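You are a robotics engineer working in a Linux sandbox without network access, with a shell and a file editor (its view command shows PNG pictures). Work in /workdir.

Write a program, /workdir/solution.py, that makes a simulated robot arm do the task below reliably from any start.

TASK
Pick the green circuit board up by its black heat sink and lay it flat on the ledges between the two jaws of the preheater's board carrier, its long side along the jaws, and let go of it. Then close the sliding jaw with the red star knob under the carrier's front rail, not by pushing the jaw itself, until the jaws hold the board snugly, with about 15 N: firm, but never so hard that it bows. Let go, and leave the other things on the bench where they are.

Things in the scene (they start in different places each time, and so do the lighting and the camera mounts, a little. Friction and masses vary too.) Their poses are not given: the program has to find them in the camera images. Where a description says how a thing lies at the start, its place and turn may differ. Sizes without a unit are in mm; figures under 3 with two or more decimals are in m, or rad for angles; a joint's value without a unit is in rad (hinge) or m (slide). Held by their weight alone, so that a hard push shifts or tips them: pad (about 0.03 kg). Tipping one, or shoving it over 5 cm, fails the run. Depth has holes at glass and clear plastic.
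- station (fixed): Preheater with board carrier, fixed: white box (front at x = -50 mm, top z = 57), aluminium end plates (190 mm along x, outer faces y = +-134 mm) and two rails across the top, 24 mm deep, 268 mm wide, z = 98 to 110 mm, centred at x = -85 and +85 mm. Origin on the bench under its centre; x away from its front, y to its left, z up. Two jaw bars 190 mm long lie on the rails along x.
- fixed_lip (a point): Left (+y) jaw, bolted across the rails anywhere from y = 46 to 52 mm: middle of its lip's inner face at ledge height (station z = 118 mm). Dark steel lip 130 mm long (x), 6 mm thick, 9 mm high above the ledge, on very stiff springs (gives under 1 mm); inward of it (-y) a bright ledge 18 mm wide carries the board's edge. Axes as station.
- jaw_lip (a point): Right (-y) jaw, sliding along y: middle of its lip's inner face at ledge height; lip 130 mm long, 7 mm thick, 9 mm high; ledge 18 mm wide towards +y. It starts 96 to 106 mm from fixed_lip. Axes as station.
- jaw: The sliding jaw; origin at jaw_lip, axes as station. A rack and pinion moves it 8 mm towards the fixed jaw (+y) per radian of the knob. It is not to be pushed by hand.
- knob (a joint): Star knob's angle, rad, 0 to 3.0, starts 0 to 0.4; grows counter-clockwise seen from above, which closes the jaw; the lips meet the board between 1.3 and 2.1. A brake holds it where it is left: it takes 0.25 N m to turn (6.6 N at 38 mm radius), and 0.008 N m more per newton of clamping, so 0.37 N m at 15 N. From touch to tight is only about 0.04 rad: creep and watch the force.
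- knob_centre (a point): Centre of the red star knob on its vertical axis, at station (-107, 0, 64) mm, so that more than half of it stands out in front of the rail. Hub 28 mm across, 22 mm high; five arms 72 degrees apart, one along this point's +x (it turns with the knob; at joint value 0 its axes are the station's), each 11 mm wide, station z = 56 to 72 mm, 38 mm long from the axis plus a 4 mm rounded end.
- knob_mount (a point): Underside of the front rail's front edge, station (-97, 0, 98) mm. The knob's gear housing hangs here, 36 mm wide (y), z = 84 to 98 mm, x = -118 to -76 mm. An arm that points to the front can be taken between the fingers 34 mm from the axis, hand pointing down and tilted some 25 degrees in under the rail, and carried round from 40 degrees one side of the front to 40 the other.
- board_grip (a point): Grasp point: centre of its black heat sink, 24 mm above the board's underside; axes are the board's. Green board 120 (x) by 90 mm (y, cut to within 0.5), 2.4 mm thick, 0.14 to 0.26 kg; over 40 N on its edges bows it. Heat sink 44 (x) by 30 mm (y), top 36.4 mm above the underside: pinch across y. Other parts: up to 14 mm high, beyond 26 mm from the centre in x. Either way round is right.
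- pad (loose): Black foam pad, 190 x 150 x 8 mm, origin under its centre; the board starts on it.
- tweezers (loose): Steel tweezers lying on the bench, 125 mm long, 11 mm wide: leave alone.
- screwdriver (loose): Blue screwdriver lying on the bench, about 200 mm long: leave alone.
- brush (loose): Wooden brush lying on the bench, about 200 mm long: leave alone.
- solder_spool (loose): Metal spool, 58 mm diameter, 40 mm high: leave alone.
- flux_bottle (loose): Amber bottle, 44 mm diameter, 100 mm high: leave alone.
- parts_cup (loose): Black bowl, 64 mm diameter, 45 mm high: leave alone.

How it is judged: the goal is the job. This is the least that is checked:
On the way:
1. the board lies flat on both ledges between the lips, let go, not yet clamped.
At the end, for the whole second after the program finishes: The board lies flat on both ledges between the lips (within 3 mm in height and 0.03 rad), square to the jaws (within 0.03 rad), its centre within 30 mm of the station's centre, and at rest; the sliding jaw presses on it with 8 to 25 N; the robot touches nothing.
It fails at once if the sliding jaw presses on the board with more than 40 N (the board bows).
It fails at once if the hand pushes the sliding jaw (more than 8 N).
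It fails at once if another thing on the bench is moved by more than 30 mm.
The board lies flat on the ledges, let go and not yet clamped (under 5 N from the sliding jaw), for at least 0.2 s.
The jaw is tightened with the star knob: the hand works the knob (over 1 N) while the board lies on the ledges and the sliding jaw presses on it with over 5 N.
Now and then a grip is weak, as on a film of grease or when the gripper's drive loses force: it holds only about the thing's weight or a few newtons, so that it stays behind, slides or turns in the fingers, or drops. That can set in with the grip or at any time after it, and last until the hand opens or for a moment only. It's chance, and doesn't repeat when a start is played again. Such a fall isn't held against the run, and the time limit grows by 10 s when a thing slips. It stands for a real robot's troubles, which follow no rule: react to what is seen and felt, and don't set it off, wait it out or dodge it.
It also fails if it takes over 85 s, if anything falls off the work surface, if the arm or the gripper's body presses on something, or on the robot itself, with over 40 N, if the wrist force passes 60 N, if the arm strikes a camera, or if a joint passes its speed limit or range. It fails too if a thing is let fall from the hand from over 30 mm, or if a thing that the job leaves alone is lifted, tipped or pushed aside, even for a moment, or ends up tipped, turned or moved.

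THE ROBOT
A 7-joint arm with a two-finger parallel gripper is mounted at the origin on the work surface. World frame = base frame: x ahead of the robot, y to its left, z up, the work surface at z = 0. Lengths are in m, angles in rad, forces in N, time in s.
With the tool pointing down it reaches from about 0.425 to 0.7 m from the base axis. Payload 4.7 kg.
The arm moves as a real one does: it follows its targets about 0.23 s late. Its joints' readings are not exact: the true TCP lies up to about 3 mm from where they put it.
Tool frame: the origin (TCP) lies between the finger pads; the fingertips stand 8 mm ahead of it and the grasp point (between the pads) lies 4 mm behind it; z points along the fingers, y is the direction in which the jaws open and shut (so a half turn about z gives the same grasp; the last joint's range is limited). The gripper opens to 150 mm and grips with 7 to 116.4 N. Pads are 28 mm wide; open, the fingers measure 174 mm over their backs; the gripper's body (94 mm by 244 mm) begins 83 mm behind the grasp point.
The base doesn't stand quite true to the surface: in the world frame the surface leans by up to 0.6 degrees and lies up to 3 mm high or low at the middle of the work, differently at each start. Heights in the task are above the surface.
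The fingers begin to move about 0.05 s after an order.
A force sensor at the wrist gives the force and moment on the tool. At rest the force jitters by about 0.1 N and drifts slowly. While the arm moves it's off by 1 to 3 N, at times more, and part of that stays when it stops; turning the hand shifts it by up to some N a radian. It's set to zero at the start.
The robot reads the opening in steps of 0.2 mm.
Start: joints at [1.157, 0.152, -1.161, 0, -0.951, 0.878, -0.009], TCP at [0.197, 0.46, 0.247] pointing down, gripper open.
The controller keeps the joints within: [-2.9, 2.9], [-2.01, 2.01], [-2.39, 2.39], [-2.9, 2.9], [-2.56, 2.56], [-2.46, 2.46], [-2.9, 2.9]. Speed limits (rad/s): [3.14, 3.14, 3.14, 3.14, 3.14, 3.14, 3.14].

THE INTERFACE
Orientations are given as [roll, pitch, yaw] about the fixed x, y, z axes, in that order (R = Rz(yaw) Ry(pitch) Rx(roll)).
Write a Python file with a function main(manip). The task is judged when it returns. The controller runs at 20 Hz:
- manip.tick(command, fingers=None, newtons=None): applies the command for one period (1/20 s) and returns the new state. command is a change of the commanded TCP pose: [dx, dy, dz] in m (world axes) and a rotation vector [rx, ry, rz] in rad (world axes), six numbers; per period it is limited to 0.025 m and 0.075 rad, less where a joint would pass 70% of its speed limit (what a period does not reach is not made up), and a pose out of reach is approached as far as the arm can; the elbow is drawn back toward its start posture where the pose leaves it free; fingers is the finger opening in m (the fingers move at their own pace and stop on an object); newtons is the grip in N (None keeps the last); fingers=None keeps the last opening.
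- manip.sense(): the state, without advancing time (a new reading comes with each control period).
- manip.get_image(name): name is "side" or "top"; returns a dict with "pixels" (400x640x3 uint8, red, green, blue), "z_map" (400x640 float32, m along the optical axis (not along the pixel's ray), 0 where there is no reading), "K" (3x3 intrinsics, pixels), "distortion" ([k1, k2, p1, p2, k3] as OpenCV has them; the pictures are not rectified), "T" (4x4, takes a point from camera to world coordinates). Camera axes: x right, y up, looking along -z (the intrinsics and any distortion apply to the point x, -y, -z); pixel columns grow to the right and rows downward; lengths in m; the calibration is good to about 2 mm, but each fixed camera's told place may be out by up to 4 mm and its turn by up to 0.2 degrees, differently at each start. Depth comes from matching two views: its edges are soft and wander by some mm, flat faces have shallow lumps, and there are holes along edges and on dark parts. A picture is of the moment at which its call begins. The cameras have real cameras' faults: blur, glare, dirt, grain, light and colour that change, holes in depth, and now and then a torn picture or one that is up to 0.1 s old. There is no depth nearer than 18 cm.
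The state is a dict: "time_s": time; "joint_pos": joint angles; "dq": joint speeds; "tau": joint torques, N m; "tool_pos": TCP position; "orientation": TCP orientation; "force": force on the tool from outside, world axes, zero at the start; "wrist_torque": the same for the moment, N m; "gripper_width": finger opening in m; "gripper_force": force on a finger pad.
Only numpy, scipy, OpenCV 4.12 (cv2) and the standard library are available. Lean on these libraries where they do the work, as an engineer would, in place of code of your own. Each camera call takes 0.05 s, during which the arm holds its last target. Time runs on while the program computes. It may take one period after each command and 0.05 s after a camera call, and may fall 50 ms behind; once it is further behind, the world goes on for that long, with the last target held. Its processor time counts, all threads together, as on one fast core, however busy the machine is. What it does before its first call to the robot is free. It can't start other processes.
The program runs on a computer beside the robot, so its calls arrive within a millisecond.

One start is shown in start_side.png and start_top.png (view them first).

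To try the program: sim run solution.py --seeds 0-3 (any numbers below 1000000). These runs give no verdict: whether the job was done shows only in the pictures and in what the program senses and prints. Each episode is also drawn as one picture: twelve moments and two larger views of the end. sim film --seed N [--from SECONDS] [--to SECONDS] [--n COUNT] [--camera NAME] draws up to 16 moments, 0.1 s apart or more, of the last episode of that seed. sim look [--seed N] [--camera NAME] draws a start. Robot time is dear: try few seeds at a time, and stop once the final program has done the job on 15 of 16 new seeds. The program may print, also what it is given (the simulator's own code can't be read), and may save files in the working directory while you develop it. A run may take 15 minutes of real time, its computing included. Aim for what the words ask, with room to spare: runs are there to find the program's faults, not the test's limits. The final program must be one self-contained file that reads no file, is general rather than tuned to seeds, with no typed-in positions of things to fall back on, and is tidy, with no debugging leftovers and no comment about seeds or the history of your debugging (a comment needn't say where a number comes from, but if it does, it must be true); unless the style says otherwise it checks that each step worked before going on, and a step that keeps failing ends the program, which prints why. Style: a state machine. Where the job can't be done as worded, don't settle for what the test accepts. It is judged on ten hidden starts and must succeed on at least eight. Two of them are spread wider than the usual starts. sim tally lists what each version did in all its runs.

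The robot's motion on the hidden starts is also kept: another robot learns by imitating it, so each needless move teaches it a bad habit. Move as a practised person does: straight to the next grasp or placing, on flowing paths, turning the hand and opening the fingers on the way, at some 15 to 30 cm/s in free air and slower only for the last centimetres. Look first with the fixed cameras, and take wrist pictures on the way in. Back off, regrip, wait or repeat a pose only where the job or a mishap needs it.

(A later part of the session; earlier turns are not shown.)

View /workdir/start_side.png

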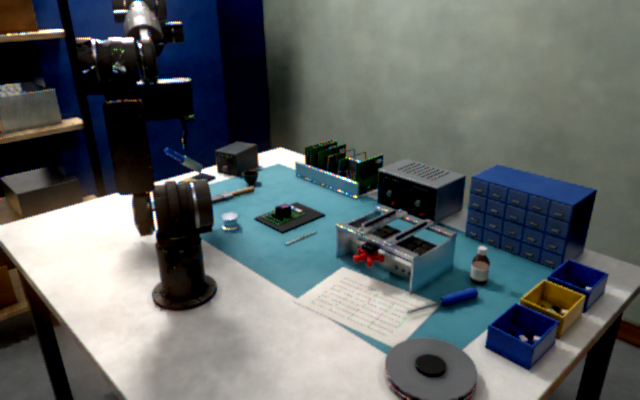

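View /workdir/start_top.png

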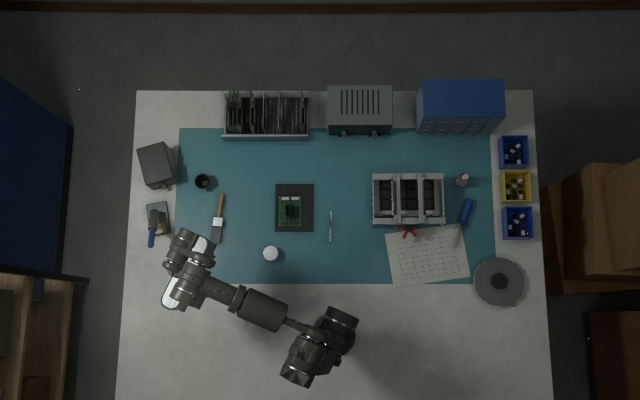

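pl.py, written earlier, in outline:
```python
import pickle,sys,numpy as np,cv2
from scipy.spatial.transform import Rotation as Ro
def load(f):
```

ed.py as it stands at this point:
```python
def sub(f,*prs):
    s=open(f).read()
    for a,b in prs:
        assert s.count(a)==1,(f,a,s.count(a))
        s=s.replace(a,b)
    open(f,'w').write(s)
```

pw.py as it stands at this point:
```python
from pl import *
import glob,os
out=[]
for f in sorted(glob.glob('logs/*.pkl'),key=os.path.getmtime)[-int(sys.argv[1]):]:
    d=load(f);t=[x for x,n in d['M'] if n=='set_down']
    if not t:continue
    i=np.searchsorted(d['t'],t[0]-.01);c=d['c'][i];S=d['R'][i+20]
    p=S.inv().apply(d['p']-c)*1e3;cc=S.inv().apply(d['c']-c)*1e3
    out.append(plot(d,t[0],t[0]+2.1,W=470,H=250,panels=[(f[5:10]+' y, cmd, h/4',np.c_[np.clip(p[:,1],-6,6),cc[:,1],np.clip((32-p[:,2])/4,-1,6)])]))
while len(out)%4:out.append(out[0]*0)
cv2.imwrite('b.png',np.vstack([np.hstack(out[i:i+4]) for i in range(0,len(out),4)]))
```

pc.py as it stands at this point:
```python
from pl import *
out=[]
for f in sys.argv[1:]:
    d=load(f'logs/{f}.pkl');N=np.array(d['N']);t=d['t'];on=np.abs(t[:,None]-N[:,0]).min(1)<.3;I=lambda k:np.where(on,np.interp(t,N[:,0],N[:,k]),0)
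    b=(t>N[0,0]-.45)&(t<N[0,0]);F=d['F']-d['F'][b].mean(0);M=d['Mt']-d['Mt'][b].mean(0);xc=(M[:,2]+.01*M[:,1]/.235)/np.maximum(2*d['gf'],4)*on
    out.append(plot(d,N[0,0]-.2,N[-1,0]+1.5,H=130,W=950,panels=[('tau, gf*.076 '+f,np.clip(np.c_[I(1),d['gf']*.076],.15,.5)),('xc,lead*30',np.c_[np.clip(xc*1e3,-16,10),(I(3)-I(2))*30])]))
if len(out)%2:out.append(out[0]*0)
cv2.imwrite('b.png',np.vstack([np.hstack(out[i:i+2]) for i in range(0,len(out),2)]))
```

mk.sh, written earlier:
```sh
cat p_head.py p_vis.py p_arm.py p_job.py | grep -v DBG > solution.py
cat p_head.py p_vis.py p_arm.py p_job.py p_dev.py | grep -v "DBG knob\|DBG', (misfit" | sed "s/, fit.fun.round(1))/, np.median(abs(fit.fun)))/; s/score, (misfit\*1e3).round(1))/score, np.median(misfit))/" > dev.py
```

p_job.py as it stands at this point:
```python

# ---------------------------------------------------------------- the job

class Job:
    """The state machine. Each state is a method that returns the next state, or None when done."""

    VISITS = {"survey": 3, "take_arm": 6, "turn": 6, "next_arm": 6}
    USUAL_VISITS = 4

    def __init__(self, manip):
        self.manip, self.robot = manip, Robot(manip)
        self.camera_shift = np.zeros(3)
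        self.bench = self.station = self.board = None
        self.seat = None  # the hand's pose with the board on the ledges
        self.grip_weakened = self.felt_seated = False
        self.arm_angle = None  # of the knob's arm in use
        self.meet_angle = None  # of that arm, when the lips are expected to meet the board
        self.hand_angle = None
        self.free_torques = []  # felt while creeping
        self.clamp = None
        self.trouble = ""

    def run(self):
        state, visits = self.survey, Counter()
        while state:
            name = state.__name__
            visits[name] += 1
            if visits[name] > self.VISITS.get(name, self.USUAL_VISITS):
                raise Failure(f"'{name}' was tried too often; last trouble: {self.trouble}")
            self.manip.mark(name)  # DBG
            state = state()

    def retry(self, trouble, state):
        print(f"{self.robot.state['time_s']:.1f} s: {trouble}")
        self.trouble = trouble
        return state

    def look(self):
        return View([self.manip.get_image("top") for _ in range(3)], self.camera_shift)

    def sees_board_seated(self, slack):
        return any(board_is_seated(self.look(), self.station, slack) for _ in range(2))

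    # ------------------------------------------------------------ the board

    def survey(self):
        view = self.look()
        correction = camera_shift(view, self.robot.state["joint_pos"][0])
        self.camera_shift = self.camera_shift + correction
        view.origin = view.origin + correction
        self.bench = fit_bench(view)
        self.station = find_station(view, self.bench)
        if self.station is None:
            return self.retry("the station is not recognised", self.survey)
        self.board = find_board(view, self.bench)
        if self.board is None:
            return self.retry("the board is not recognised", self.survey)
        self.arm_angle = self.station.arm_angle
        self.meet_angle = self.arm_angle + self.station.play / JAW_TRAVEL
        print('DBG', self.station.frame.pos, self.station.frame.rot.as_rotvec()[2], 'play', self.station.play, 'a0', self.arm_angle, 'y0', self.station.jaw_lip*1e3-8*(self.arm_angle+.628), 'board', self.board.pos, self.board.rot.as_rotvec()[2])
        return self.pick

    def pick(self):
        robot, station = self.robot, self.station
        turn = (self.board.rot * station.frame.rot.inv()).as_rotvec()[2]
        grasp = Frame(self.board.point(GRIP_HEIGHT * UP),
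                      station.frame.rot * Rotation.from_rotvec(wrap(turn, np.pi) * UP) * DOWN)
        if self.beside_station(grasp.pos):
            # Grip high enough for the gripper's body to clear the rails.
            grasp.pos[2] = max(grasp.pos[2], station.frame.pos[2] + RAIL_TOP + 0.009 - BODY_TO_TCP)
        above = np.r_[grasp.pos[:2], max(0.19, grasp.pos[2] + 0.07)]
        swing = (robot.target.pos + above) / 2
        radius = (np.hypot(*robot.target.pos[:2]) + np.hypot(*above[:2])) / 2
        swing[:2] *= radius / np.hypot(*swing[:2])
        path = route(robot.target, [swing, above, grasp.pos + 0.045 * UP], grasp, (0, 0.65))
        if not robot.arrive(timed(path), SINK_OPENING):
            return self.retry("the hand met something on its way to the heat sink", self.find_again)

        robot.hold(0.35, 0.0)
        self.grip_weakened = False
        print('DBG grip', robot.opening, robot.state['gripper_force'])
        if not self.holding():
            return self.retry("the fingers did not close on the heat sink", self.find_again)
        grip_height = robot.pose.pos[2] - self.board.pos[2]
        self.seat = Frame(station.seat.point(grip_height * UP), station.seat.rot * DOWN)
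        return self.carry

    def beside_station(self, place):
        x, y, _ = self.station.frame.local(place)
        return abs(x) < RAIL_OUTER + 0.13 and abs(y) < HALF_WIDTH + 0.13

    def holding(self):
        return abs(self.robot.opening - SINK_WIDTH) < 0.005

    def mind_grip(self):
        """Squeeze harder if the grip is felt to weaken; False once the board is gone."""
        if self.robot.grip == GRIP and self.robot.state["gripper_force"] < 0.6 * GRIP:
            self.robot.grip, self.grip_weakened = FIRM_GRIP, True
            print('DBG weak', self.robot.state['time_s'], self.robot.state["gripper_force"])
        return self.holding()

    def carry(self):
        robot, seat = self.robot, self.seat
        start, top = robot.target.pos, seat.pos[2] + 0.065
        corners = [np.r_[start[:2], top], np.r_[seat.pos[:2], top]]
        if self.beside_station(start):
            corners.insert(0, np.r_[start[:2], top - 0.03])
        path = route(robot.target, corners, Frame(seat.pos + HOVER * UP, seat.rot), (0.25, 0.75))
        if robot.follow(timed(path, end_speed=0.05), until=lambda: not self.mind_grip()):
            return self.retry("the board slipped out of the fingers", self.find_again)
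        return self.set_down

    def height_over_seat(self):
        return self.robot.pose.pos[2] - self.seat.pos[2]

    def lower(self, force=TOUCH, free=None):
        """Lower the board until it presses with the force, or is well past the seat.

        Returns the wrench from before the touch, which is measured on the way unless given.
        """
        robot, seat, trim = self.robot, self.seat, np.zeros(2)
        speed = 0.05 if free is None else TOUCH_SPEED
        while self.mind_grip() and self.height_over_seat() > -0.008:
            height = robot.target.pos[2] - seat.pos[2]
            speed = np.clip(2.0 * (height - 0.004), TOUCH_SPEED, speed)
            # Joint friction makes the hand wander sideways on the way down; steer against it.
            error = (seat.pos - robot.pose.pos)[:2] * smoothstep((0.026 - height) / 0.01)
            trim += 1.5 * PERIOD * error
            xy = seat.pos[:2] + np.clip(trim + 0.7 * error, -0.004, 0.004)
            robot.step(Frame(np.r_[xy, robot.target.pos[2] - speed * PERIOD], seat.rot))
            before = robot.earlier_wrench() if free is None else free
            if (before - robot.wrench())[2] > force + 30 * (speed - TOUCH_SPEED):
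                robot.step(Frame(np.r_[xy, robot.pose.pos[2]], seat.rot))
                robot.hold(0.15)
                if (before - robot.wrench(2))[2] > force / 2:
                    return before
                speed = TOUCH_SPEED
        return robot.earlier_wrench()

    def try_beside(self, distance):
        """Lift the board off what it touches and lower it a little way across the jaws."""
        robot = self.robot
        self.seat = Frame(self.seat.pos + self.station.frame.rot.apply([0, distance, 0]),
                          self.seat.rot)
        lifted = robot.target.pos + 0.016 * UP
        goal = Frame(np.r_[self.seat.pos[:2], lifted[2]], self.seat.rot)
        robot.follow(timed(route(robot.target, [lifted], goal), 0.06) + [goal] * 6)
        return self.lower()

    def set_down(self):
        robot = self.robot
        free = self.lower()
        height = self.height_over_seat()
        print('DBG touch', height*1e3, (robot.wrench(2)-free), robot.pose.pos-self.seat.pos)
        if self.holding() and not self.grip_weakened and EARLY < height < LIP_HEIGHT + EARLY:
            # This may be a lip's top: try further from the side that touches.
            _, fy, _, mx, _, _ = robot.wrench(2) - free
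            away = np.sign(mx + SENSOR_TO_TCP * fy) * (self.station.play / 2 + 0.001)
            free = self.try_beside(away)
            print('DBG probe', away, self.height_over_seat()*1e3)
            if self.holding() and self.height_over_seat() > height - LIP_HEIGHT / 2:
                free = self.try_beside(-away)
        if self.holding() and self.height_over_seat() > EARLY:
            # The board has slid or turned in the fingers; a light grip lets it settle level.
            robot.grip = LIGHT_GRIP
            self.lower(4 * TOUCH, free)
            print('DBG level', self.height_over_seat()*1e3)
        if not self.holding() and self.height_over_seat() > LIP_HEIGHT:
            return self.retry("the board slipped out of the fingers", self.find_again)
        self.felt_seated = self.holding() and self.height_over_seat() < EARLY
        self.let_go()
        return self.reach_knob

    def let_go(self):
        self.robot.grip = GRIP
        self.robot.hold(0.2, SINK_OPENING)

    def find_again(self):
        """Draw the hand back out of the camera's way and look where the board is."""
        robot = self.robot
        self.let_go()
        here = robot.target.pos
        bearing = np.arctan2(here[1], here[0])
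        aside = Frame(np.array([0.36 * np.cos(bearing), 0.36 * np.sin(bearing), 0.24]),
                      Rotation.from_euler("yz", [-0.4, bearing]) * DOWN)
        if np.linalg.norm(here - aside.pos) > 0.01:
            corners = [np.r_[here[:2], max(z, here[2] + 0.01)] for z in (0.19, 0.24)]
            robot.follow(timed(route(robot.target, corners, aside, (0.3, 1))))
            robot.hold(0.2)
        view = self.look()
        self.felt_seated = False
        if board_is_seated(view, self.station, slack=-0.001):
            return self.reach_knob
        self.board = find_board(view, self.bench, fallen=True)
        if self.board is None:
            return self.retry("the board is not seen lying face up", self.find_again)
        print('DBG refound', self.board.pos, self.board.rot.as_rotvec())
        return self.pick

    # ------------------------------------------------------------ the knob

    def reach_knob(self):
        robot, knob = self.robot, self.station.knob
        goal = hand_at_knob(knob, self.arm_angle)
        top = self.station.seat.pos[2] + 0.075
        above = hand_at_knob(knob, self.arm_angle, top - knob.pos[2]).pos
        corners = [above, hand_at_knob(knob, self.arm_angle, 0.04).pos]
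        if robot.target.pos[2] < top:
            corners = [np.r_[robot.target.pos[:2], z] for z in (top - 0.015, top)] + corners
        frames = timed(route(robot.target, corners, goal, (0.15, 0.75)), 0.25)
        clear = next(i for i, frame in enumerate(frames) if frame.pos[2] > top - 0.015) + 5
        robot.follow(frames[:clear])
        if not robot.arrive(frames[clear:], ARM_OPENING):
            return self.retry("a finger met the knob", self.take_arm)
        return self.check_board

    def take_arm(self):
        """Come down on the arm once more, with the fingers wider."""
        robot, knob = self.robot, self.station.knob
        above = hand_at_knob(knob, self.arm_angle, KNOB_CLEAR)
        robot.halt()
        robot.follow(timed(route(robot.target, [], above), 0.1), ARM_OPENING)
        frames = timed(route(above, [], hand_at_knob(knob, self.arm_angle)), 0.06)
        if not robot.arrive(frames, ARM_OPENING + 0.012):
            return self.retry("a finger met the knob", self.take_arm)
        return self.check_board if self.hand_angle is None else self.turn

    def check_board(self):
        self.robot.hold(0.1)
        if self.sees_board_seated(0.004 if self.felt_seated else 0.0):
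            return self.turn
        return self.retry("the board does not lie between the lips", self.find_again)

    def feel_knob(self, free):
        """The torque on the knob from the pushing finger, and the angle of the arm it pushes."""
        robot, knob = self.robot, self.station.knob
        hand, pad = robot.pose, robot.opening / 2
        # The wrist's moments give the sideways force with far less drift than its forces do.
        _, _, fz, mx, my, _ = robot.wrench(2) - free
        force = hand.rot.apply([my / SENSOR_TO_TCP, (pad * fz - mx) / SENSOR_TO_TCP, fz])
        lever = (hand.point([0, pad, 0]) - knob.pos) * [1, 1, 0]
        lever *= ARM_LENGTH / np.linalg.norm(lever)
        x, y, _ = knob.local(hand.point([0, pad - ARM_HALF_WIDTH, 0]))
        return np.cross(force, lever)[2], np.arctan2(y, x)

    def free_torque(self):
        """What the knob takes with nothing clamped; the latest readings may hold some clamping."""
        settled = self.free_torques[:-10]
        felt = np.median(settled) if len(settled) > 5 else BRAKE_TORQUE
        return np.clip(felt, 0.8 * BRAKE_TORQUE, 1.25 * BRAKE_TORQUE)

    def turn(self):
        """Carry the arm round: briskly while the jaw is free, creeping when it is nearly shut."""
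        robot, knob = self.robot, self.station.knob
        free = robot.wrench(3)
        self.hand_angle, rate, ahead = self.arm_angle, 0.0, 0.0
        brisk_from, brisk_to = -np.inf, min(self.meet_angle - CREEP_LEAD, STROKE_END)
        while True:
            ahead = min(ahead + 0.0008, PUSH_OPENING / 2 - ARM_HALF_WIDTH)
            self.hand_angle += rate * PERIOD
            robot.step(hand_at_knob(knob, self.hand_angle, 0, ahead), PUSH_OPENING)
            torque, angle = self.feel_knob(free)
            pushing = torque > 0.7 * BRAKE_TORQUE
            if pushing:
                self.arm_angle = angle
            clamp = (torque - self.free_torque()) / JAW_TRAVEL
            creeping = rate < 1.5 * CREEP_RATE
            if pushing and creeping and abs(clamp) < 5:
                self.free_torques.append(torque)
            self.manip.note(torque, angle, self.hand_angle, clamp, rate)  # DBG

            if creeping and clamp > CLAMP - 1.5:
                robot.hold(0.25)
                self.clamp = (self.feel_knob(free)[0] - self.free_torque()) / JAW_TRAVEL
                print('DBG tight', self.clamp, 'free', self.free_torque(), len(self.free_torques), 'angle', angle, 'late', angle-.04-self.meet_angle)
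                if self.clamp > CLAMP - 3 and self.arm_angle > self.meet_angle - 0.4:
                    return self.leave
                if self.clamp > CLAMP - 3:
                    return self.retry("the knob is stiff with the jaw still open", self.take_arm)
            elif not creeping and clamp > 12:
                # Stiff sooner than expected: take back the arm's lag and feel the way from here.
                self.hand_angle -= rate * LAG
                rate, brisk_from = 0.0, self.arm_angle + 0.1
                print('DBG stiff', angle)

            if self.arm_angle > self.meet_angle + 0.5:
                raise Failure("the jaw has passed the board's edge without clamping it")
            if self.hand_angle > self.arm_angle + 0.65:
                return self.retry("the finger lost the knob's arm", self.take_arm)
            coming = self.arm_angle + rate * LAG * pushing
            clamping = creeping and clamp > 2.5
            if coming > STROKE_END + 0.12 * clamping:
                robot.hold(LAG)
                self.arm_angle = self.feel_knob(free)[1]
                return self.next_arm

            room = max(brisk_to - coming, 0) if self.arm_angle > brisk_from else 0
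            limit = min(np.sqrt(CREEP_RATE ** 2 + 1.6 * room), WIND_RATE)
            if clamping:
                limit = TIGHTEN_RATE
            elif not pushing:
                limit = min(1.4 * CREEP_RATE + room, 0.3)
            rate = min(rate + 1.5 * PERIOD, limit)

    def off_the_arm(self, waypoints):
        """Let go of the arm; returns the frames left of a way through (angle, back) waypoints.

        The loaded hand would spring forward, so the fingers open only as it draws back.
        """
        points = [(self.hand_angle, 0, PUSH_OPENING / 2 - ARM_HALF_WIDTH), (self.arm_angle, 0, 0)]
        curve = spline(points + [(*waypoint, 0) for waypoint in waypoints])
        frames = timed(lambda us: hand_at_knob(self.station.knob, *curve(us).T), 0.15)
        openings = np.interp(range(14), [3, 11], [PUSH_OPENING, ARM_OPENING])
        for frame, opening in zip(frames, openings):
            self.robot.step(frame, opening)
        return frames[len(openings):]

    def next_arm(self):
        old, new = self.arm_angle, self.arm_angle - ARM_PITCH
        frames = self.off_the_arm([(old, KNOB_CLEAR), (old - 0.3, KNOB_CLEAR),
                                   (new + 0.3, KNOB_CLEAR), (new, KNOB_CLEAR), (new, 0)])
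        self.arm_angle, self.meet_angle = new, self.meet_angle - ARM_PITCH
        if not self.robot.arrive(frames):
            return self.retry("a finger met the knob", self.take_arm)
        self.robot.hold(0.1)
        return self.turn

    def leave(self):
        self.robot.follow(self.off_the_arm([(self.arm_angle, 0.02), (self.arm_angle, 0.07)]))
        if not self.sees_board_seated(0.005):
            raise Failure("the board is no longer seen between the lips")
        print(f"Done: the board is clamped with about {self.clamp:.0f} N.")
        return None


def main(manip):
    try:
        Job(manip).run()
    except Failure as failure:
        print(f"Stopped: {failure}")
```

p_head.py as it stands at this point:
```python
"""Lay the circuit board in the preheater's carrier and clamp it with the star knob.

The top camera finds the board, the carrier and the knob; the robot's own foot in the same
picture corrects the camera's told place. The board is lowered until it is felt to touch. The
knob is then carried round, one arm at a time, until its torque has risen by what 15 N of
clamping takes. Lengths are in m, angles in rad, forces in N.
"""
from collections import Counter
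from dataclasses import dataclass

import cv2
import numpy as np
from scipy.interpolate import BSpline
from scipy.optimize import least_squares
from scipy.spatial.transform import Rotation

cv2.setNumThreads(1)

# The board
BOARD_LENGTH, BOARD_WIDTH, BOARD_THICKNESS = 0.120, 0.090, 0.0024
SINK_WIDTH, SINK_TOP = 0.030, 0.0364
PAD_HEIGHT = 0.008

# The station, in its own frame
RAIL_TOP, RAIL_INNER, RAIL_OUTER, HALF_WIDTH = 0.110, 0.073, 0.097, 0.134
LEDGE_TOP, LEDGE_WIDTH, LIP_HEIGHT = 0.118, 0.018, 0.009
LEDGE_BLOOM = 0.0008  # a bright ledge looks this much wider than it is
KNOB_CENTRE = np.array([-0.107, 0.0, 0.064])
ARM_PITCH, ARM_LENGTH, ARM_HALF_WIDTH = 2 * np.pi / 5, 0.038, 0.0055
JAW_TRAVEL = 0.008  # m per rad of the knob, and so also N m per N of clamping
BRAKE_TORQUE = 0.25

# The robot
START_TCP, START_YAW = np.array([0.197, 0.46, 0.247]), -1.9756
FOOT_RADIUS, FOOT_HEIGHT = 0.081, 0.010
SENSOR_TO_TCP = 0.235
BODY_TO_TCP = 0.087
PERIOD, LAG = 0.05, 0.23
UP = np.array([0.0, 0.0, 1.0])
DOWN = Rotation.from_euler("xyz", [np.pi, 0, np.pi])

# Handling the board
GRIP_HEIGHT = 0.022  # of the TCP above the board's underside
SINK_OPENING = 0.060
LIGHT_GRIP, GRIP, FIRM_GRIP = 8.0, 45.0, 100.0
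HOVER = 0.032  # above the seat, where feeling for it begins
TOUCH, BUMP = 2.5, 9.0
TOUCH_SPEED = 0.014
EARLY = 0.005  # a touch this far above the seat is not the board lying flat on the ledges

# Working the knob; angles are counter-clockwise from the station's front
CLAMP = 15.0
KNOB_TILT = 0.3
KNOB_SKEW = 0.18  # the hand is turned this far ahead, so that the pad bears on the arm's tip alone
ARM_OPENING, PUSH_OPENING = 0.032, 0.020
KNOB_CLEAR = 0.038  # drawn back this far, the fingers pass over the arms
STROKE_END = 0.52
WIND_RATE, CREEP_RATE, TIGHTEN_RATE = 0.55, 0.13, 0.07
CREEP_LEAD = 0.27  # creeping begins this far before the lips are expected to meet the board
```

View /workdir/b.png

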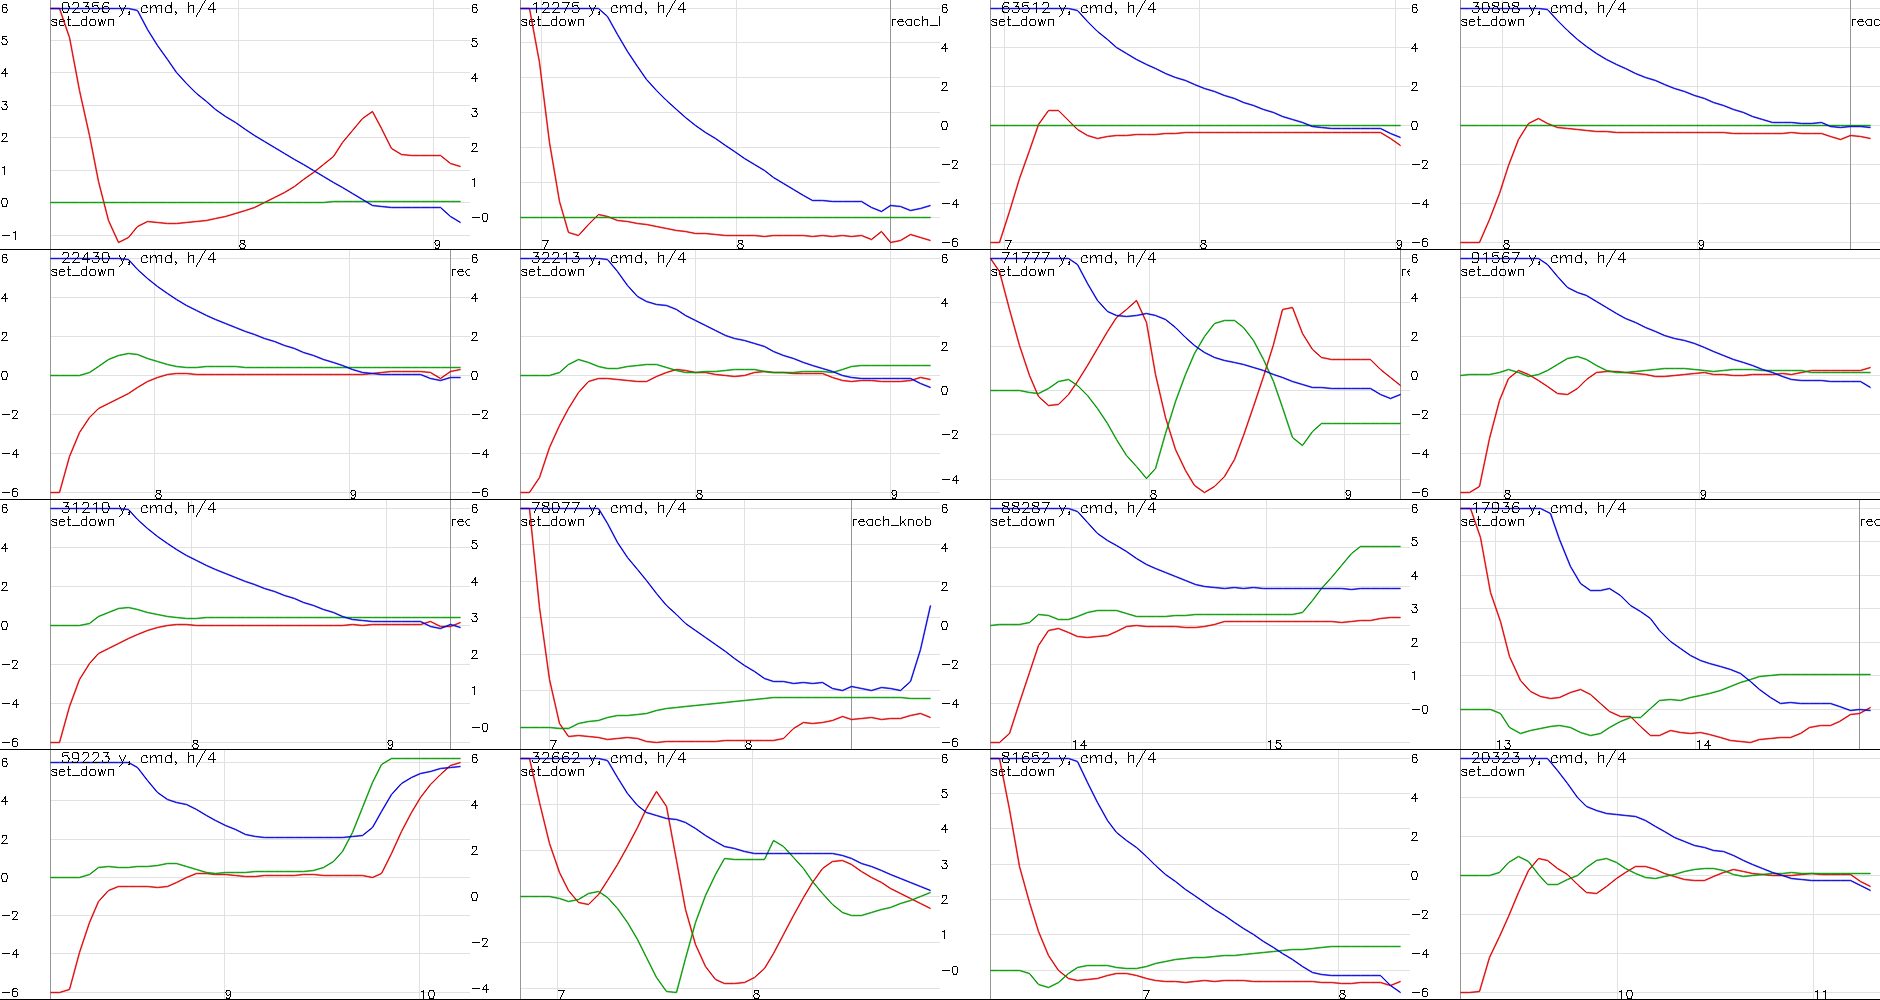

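```bash
cd /workdir; python3 - <<'E'
from pl import *
out=[]
for f in ('02356','71777','32662','78077'):
    d=load(f'logs/{f}.pkl');t=[x for x,n in d['M'] if n=='set_down'][0];tau=np.array([s['tau'] for s in d['L']]);i=np.searchsorted(d['t'],t+.4);q=d['q']-d['q'][i]
    out.append(plot(d,t-2,t+2.1,W=475,H=200,panels=[('q4',d['q'][:,3:4]),('tau4',tau[:,3:4]),('q1,q7',np.clip(q[:,[0,6]],-.02,.02)),('q2,q5',np.clip(q[:,[1,4]],-.02,.02)),('tau1,tau7,tau5',tau[:,[0,6,4]])]))
cv2.imwrite('b.png',np.hstack(out))
E
```

View /workdir/b.png

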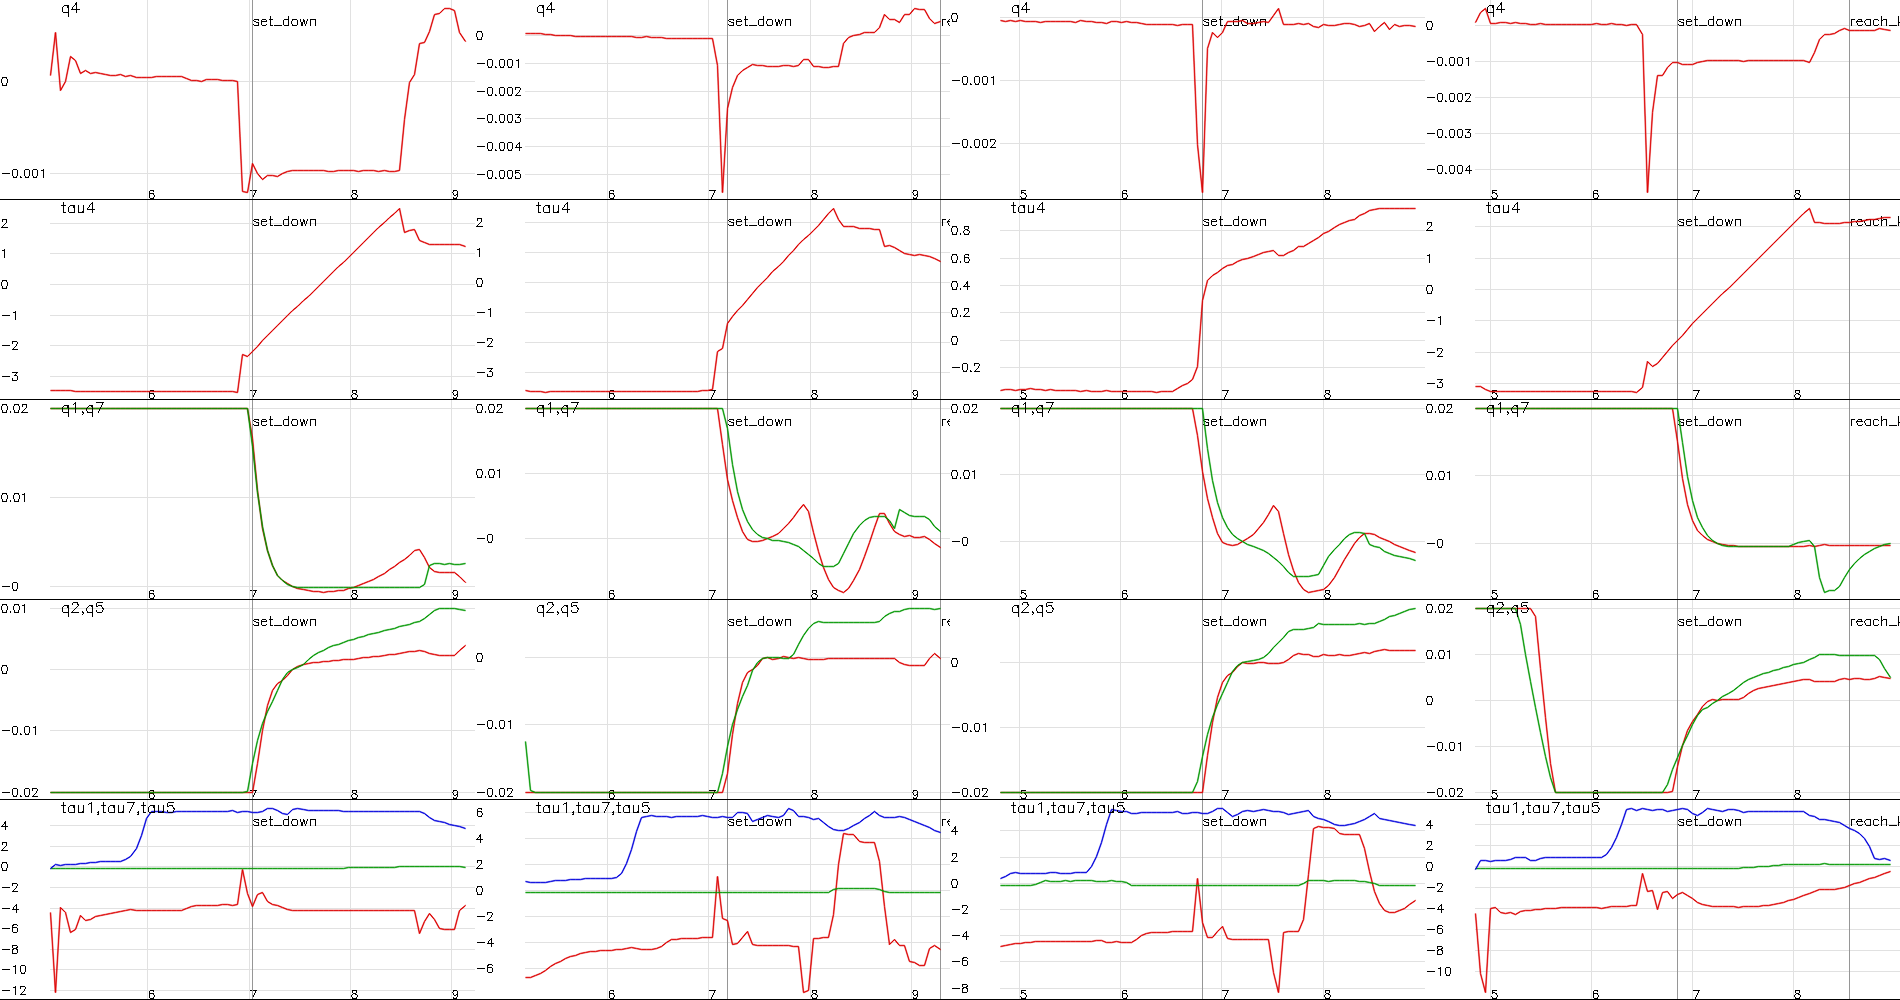

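```bash
cd /workdir; python3 - <<'E'
from ed import sub
s=open('p_job.py').read()
a=s.index("        robot.hold(0.35, 0.0)");b=s.index("    def beside_station")
s=s[:a]+'''        self.grasp = grasp
        return self.grip

    def grip(self):
        robot, seat = self.robot, self.station.seat
        robot.hold(0.35, 0.0)
        print('DBG grip', robot.opening, robot.state['gripper_force'])
        if not self.holding():
            return self.retry("the fingers did not close on the heat sink", self.find_again)
        self.grip_weakened = False
        grip_height = robot.pose.pos[2] - self.board.pos[2]
        self.seat = Frame(seat.point(grip_height * UP), seat.rot * DOWN)
        return self.carry

    def regrip(self):
        """Break off the lift and take a fresh hold."""
        self.robot.halt()
        self.let_go()
        self.robot.follow([self.grasp] * 8, until=lambda: self.robot.is_at(self.grasp))
        return self.grip

'''+s[b:]
a=s.index("    def mind_grip");b=s.index("    def try_beside")
s=s[:a]+'''    def carry(self):
        robot, seat = self.robot, self.seat
        start, top = robot.target.pos, seat.pos[2] + 0.065
        corners = [np.r_[start[:2], top], np.r_[seat.pos[:2], top]]
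        if self.beside_station(start):
            corners.insert(0, np.r_[start[:2], top - 0.03])
        path = route(robot.target, corners, Frame(seat.pos + HOVER * UP, seat.rot), (0.25, 0.75))
        for frame in timed(path, end_speed=0.05):
            robot.step(frame)
            if not self.holding():
                return self.retry("the board slipped out of the fingers", self.find_again)
            if robot.state["gripper_force"] < 0.65 * GRIP:
                if frame.pos[2] < start[2] + 0.015 and self.visits["regrip"] < 2:
                    return self.retry("the grip went weak before the board was up", self.regrip)
                self.grip_weakened = True
        return self.set_down

    def height_over_seat(self):
        return self.robot.pose.pos[2] - self.seat.pos[2]

    def lower(self, force=TOUCH, free=None):
        """Lower the board until it presses with the force, or is well past the seat.

        Returns the wrench from before the touch, which is measured on the way unless given.
        """
        robot, seat = self.robot, self.seat
        speed, patience = (0.05, 1.5) if free is None else (TOUCH_SPEED, 0.0)
        aside = seat.local(robot.pose.pos)[1]
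        while self.holding() and self.height_over_seat() > -0.008:
            height = robot.target.pos[2] - seat.pos[2]
            speed = np.clip(2.0 * (height - 0.004), TOUCH_SPEED, speed)
            # Play in the joints can let the hand drift; it must be on line as it passes the lips.
            last, aside = aside, seat.local(robot.pose.pos)[1]
            off_line = max(abs(aside), abs(aside + (aside - last) * LAG / PERIOD)) > 0.0013
            if off_line and patience > 0 and 0 < height - LIP_HEIGHT < 0.005:
                patience -= PERIOD
                robot.step()
                print('DBG wait', round(aside*1e3,1), end=' ')
            else:
                robot.step(Frame(seat.pos + (height - speed * PERIOD) * UP, seat.rot))
            before = robot.earlier_wrench() if free is None else free
            if (before - robot.wrench())[2] > force + 30 * (speed - TOUCH_SPEED):
                robot.step(Frame(seat.pos + self.height_over_seat() * UP, seat.rot))
                robot.hold(0.15)
                if (before - robot.wrench(2))[2] > force / 2:
                    return before
                speed = TOUCH_SPEED
        return robot.earlier_wrench()

'''+s[b:]
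open('p_job.py','w').write(s)
sub('p_job.py',("        if self.holding() and self.height_over_seat() > EARLY:\n","        self.felt_seated = self.holding() and self.height_over_seat() < EARLY\n        if self.holding() and not self.felt_seated:\n"),
("        self.felt_seated = self.holding() and self.height_over_seat() < EARLY\n        self.let_go()","        self.let_go()"),
("self.sees_board_seated(0.004 if self.felt_seated else 0.0)","self.sees_board_seated(0.005 if self.felt_seated else 0.001)"),
("not self.sees_board_seated(0.005)","not self.sees_board_seated(0.007)"),
('''        state, visits = self.survey, Counter()
''','''        state = self.survey
'''),("            visits[name] += 1\n            if visits[name]","            self.visits[name] += 1\n            if self.visits[name]"),
('        self.trouble = ""\n','        self.visits, self.trouble = Counter(), ""\n'),
('VISITS = {"survey": 3, "take_arm": 6, "turn": 6, "next_arm": 6}\n    USUAL_VISITS = 4','VISITS = {"survey": 3, "pick": 4}  # how often a state may be entered\n    USUAL_VISITS = 6'),
("        self.seat = None  # the hand's pose with the board on the ledges","        self.grasp = self.seat = None  # the hand's poses, taking the board and leaving it"),
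)
sub('p_head.py',("LIGHT_GRIP, GRIP, FIRM_GRIP = 8.0, 45.0, 100.0","GRIP, LIGHT_GRIP = 45.0, 8.0"),("np.array([0.197, 0.46, 0.247]), -1.9756","np.array([0.1969, 0.4596, 0.2465]), -1.9756  # the controller's first target"))
E
sed -i 's/DBG knob\\|/DBG knob\\|DBG shows\\|DBG green\\|DBG foot\\|/' mk.sh; sh mk.sh;  sim run dev.py --seeds 3,5,7,17-21 | grep -v "drawn\|printed" | tee out.txt; python3 pw.py 8; cp b.png a.png; python3 pc.py $(grep -o 'logs/[0-9]*' out.txt | cut -c6-)
```

View /workdir/a.png

View /workdir/b.png

```text
seed 3: ran (26.46 s, 0.21 s of it while the program computed)
  peaks (forces smoothed over 0.04 s; joint_speed as a share of its limit): {'wrist_N': 16.86, 'joint_speed': 0.4}
    DBG board 1.6121296882629395 0.000856832421244234
    DBG [ 0.5905 -0.2627 -0.0001] 0.03625569285000196 play 0.00993076238556595 a0 -0.36529262608429236 y0 -54.53734917788323 board [0.5347 0.1986 0.0082] -0.42794343538826995
    DBG grip 0.029756 44.990835785865784
    DBG touch -0.5552897804058099 [-1.0732  1.7715 -7.9909 -0.3896 -0.102  -0.0057] [ 0.0006  0.0015 -0.0006]
    DBG seated 4.9 2.4 play 5.0 0.031
    DBG tight 15.488360040120046 free 0.2629960574779474 74 angle -0.1785716899265438 late 0.162012699397922
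    DBG seated 4.8 5.5 play 5.0 0.005
    Done: the board is clamped with about 15 N.
    logs/02356.pkl [(0.05, 'survey'), (0.41, 'pick'), (4.16, 'grip'), (4.51, 'carry'), (7.16, 'set_down'), (9.31, 'reach_knob'), (12.46, 'check_board'), (12.71, 'turn'), (15.76, 'next_arm'), (18.61, 'turn'), (23.96, 'leave')]
seed 5: ran (25.75 s, 0.2 s of it while the program computed)
  peaks (forces smoothed over 0.04 s; joint_speed as a share of its limit): {'wrist_N': 11.75, 'joint_speed': 0.43}
    DBG board 1.615085244178772 0.000625781845273757
    DBG [ 0.624  -0.2513 -0.0023] -0.08976415657573189 play 0.013686625129565866 a0 -0.45093049415171177 y0 -54.33359396239545 board [0.6141 0.2366 0.0103] -0.420968329130113
    DBG grip 0.029756 44.99578535556793
    DBG wait 1.6 DBG wait 2.0 DBG wait 2.5 DBG wait 3.1 DBG wait 3.8 DBG wait 4.5 DBG wait 5.1 DBG wait 4.2 DBG wait 2.7 DBG wait 1.5 DBG wait 0.7 DBG wait 0.3 DBG wait -0.1 DBG wait -0.3 DBG wait 0.1 DBG touch 0.5246004118084902 [ 0.7262  0.0862 -6.969  -0.3301  0.2915 -0.0192] [0.0003 0.     0.0005]
    DBG seated 0.4 -1.6 play 6.8 0.023
    DBG tight 15.656222896286216 free 0.24666314449805515 34 angle -0.05536962568261873 late -0.09863021129072277
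    DBG seated 0.2 7.1 play 6.8 0.001
    Done: the board is clamped with about 16 N.
    logs/71777.pkl [(0.05, 'survey'), (0.4, 'pick'), (4.5, 'grip'), (4.85, 'carry'), (7.55, 'set_down'), (10.35, 'reach_knob'), (13.1, 'check_board'), (13.35, 'turn'), (16.3, 'next_arm'), (19.15, 'turn'), (23.25, 'leave')]
seed 7: ran (25.52 s, 0.23 s of it while the program computed)
  peaks (forces smoothed over 0.04 s; joint_speed as a share of its limit): {'wrist_N': 14.12, 'joint_speed': 0.42}
    DBG board 1.4196300506591797 0.0009648555525779243
    DBG [ 0.5789 -0.2926 -0.002 ] -0.10852795763983049 play 0.009580875905615627 a0 -0.29601378917821825 y0 -54.353686343094836 board [0.5809 0.324  0.0105] 0.5710301926038747
    DBG grip 0.029756 44.98634219169617
    DBG wait 1.7 DBG wait 2.3 DBG wait 2.9 DBG wait 3.7 DBG wait 4.5 DBG wait 5.4 DBG wait 4.8 DBG wait 3.2 DBG wait 2.0 DBG wait 1.3 DBG wait 0.8 DBG touch -0.3488120991969046 [-0.7108 -0.2483 -6.2985 -0.2602  0.0754  0.0476] [-0.0002 -0.0001 -0.0003]
    DBG seated -2.8 1.2 play 4.8 0.027
    DBG tight 15.740928242618086 free 0.2594341467718041 60 angle -0.23367457958310367 late 0.08136678282907855
    DBG seated 0.7 5.3 play 4.8 0.007
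    Done: the board is clamped with about 16 N.
    logs/32662.pkl [(0.05, 'survey'), (0.42, 'pick'), (3.52, 'grip'), (3.88, 'carry'), (6.97, 'set_down'), (9.62, 'reach_knob'), (12.38, 'check_board'), (12.62, 'turn'), (15.78, 'next_arm'), (18.57, 'turn'), (23.02, 'leave')]
seed 17: ran (26.05 s, 0.2 s of it while the program computed)
  peaks (forces smoothed over 0.04 s; joint_speed as a share of its limit): {'wrist_N': 11.5, 'joint_speed': 0.42}
    DBG board 1.5899869203567505 0.0006249886907962238
    DBG [0.6037 0.2404 0.0022] -0.054094794184605346 play 0.010544135085111678 a0 -0.42453636978159964 y0 -54.045589132711704 board [ 0.4897 -0.2404  0.0058] 0.02277519742101867
    DBG grip 0.029756 44.938931465148926
    DBG touch -0.6202266180061755 [  0.256    0.7199 -10.8748   0.1959  -0.0552   0.0041] [ 0.     -0.     -0.0006]
    DBG seated 1.1 1.0 play 5.3 0.003
    DBG tight 15.640188813823965 free 0.25741600621653604 48 angle -0.27812007678838685 late 0.0450364687901702
    DBG seated 1.4 6.0 play 5.3 0.003
    Done: the board is clamped with about 16 N.
    logs/41234.pkl [(0.05, 'survey'), (0.4, 'pick'), (5.1, 'grip'), (5.45, 'carry'), (8.15, 'set_down'), (10.35, 'reach_knob'), (13.1, 'check_board'), (13.35, 'turn'), (16.1, 'next_arm'), (19.25, 'turn'), (23.55, 'leave')]
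seed 18: ran (25.41 s, 0.21 s of it while the program computed)
  peaks (forces smoothed over 0.04 s; joint_speed as a share of its limit): {'wrist_N': 15.03, 'joint_speed': 0.44}
    DBG board 1.6066420078277588 0.00046805661661325655
    DBG [ 0.5228 -0.3149 -0.0008] -0.17025014034576239 play 0.007898273651001098 a0 -0.32154254299562435 y0 -53.242481306081366 board [0.6332 0.2876 0.0092] 0.14711426784022968
    DBG grip 0.029756 44.882107973098755
    DBG touch 0.36978325825168246 [-0.4345 -0.5    -6.7454 -0.2695  0.0126  0.0194] [0.0002 0.0003 0.0004]
    DBG seated 0.8 0.0 play 3.9 0.022
    DBG tight 15.822012178654179 free 0.25553290218879765 66 angle -0.27267723901736596 late 0.2782181590390385
    DBG seated 1.6 4.9 play 3.9 0.001
    Done: the board is clamped with about 16 N.
    logs/91295.pkl [(0.05, 'survey'), (0.41, 'pick'), (3.81, 'grip'), (4.16, 'carry'), (7.26, 'set_down'), (9.31, 'reach_knob'), (12.06, 'check_board'), (12.31, 'turn'), (15.46, 'next_arm'), (18.31, 'turn'), (22.91, 'leave')]
seed 19: ran (26.29 s, 0.19 s of it while the program computed)
  peaks (forces smoothed over 0.04 s; joint_speed as a share of its limit): {'wrist_N': 13.88, 'joint_speed': 0.45}
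    DBG board 1.7217652797698975 0.0012058522527999358
    DBG [ 0.6076 -0.2097 -0.0007] -0.17366304110858488 play 0.015348388587361483 a0 -0.48067698379386564 y0 -54.54922474439186 board [0.4621 0.2475 0.0087] -0.0437301256950093
    DBG grip 0.029756 45.002190470695496
    DBG touch -0.12336185675082545 [-0.8079  0.64   -7.0994 -0.4645  0.0342  0.0562] [-0.0002  0.0004 -0.0001]
    DBG seated -9.0 3.7 play 7.7 0.004
    DBG tight 15.556418428102694 free 0.27115143332554015 68 angle 0.2644645664651581 late 0.04323003827475544
    DBG seated -7.5 7.4 play 7.7 0.009
    Done: the board is clamped with about 16 N.
    logs/77488.pkl [(0.05, 'survey'), (0.39, 'pick'), (3.64, 'grip'), (3.99, 'carry'), (6.64, 'set_down'), (8.74, 'reach_knob'), (11.49, 'check_board'), (11.74, 'turn'), (14.69, 'next_arm'), (17.54, 'turn'), (23.74, 'leave')]
seed 20: ran (25.13 s, 0.23 s of it while the program computed)
  peaks (forces smoothed over 0.04 s; joint_speed as a share of its limit): {'wrist_N': 22.75, 'joint_speed': 0.44}
    DBG board 1.5614956617355347 0.0006914682858802095
    DBG [ 0.5188 -0.2165  0.0018] 0.007306222027397563 play 0.01492127568148735 a0 -0.5782526216698738 y0 -55.007357378393586 board [0.4996 0.0785 0.0071] 0.24310049483893284
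    DBG grip 0.029929 44.78847920894623
    DBG touch -0.7864421062056537 [ 0.022  -0.308  -7.7375 -0.1707 -0.0251 -0.0017] [ 0.     -0.0001 -0.0008]
    DBG seated 2.6 0.1 play 7.5 0.011
    DBG tight 15.405047233883854 free 0.24545362574189367 47 angle 0.005133753001398242 late -0.06513602407872944
    DBG seated 3.0 7.4 play 7.5 0.0
    Done: the board is clamped with about 15 N.
    logs/15165.pkl [(0.05, 'survey'), (0.43, 'pick'), (3.83, 'grip'), (4.18, 'carry'), (6.28, 'set_down'), (8.43, 'reach_knob'), (11.18, 'check_board'), (11.43, 'turn'), (14.98, 'next_arm'), (17.88, 'turn'), (22.58, 'leave')]
seed 21: ran (27.22 s, 0.22 s of it while the program computed)
  peaks (forces smoothed over 0.04 s; joint_speed as a share of its limit): {'wrist_N': 16.19, 'joint_speed': 0.41}
    DBG board 1.5223643779754639 0.0005131061958657138
    DBG [0.5357 0.2482 0.    ] -0.1639283992501769 play 0.010603570057265754 a0 -0.5495962798584982 y0 -54.59875048214146 board [ 0.5824 -0.1894  0.0079] -0.33134850286355294
    DBG grip 0.029756 44.93758678436279
    5.4 s: the grip went weak before the board was up
    DBG grip 0.029756 44.934632778167725
    DBG touch -1.7172681010434732 [ 0.7155 -0.5372 -7.7904  0.4342  0.2089  0.0199] [ 0.0004 -0.0001 -0.0017]
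    DBG seated 0.7 0.3 play 5.3 0.0
    DBG tight 15.757258670874727 free 0.2701567208527246 51 angle -0.2881996886305902 late 0.15258739550560602
    DBG seated 1.2 7.1 play 5.3 0.003
    Done: the board is clamped with about 16 N.
    logs/67393.pkl [(0.05, 'survey'), (0.42, 'pick'), (4.92, 'grip'), (5.27, 'carry'), (5.37, 'regrip'), (5.67, 'grip'), (6.02, 'carry'), (8.57, 'set_down'), (10.77, 'reach_knob'), (13.52, 'check_board'), (13.77, 'turn'), (16.87, 'next_arm'), (19.92, 'turn'), (24.67, 'leave')]
8 run
```

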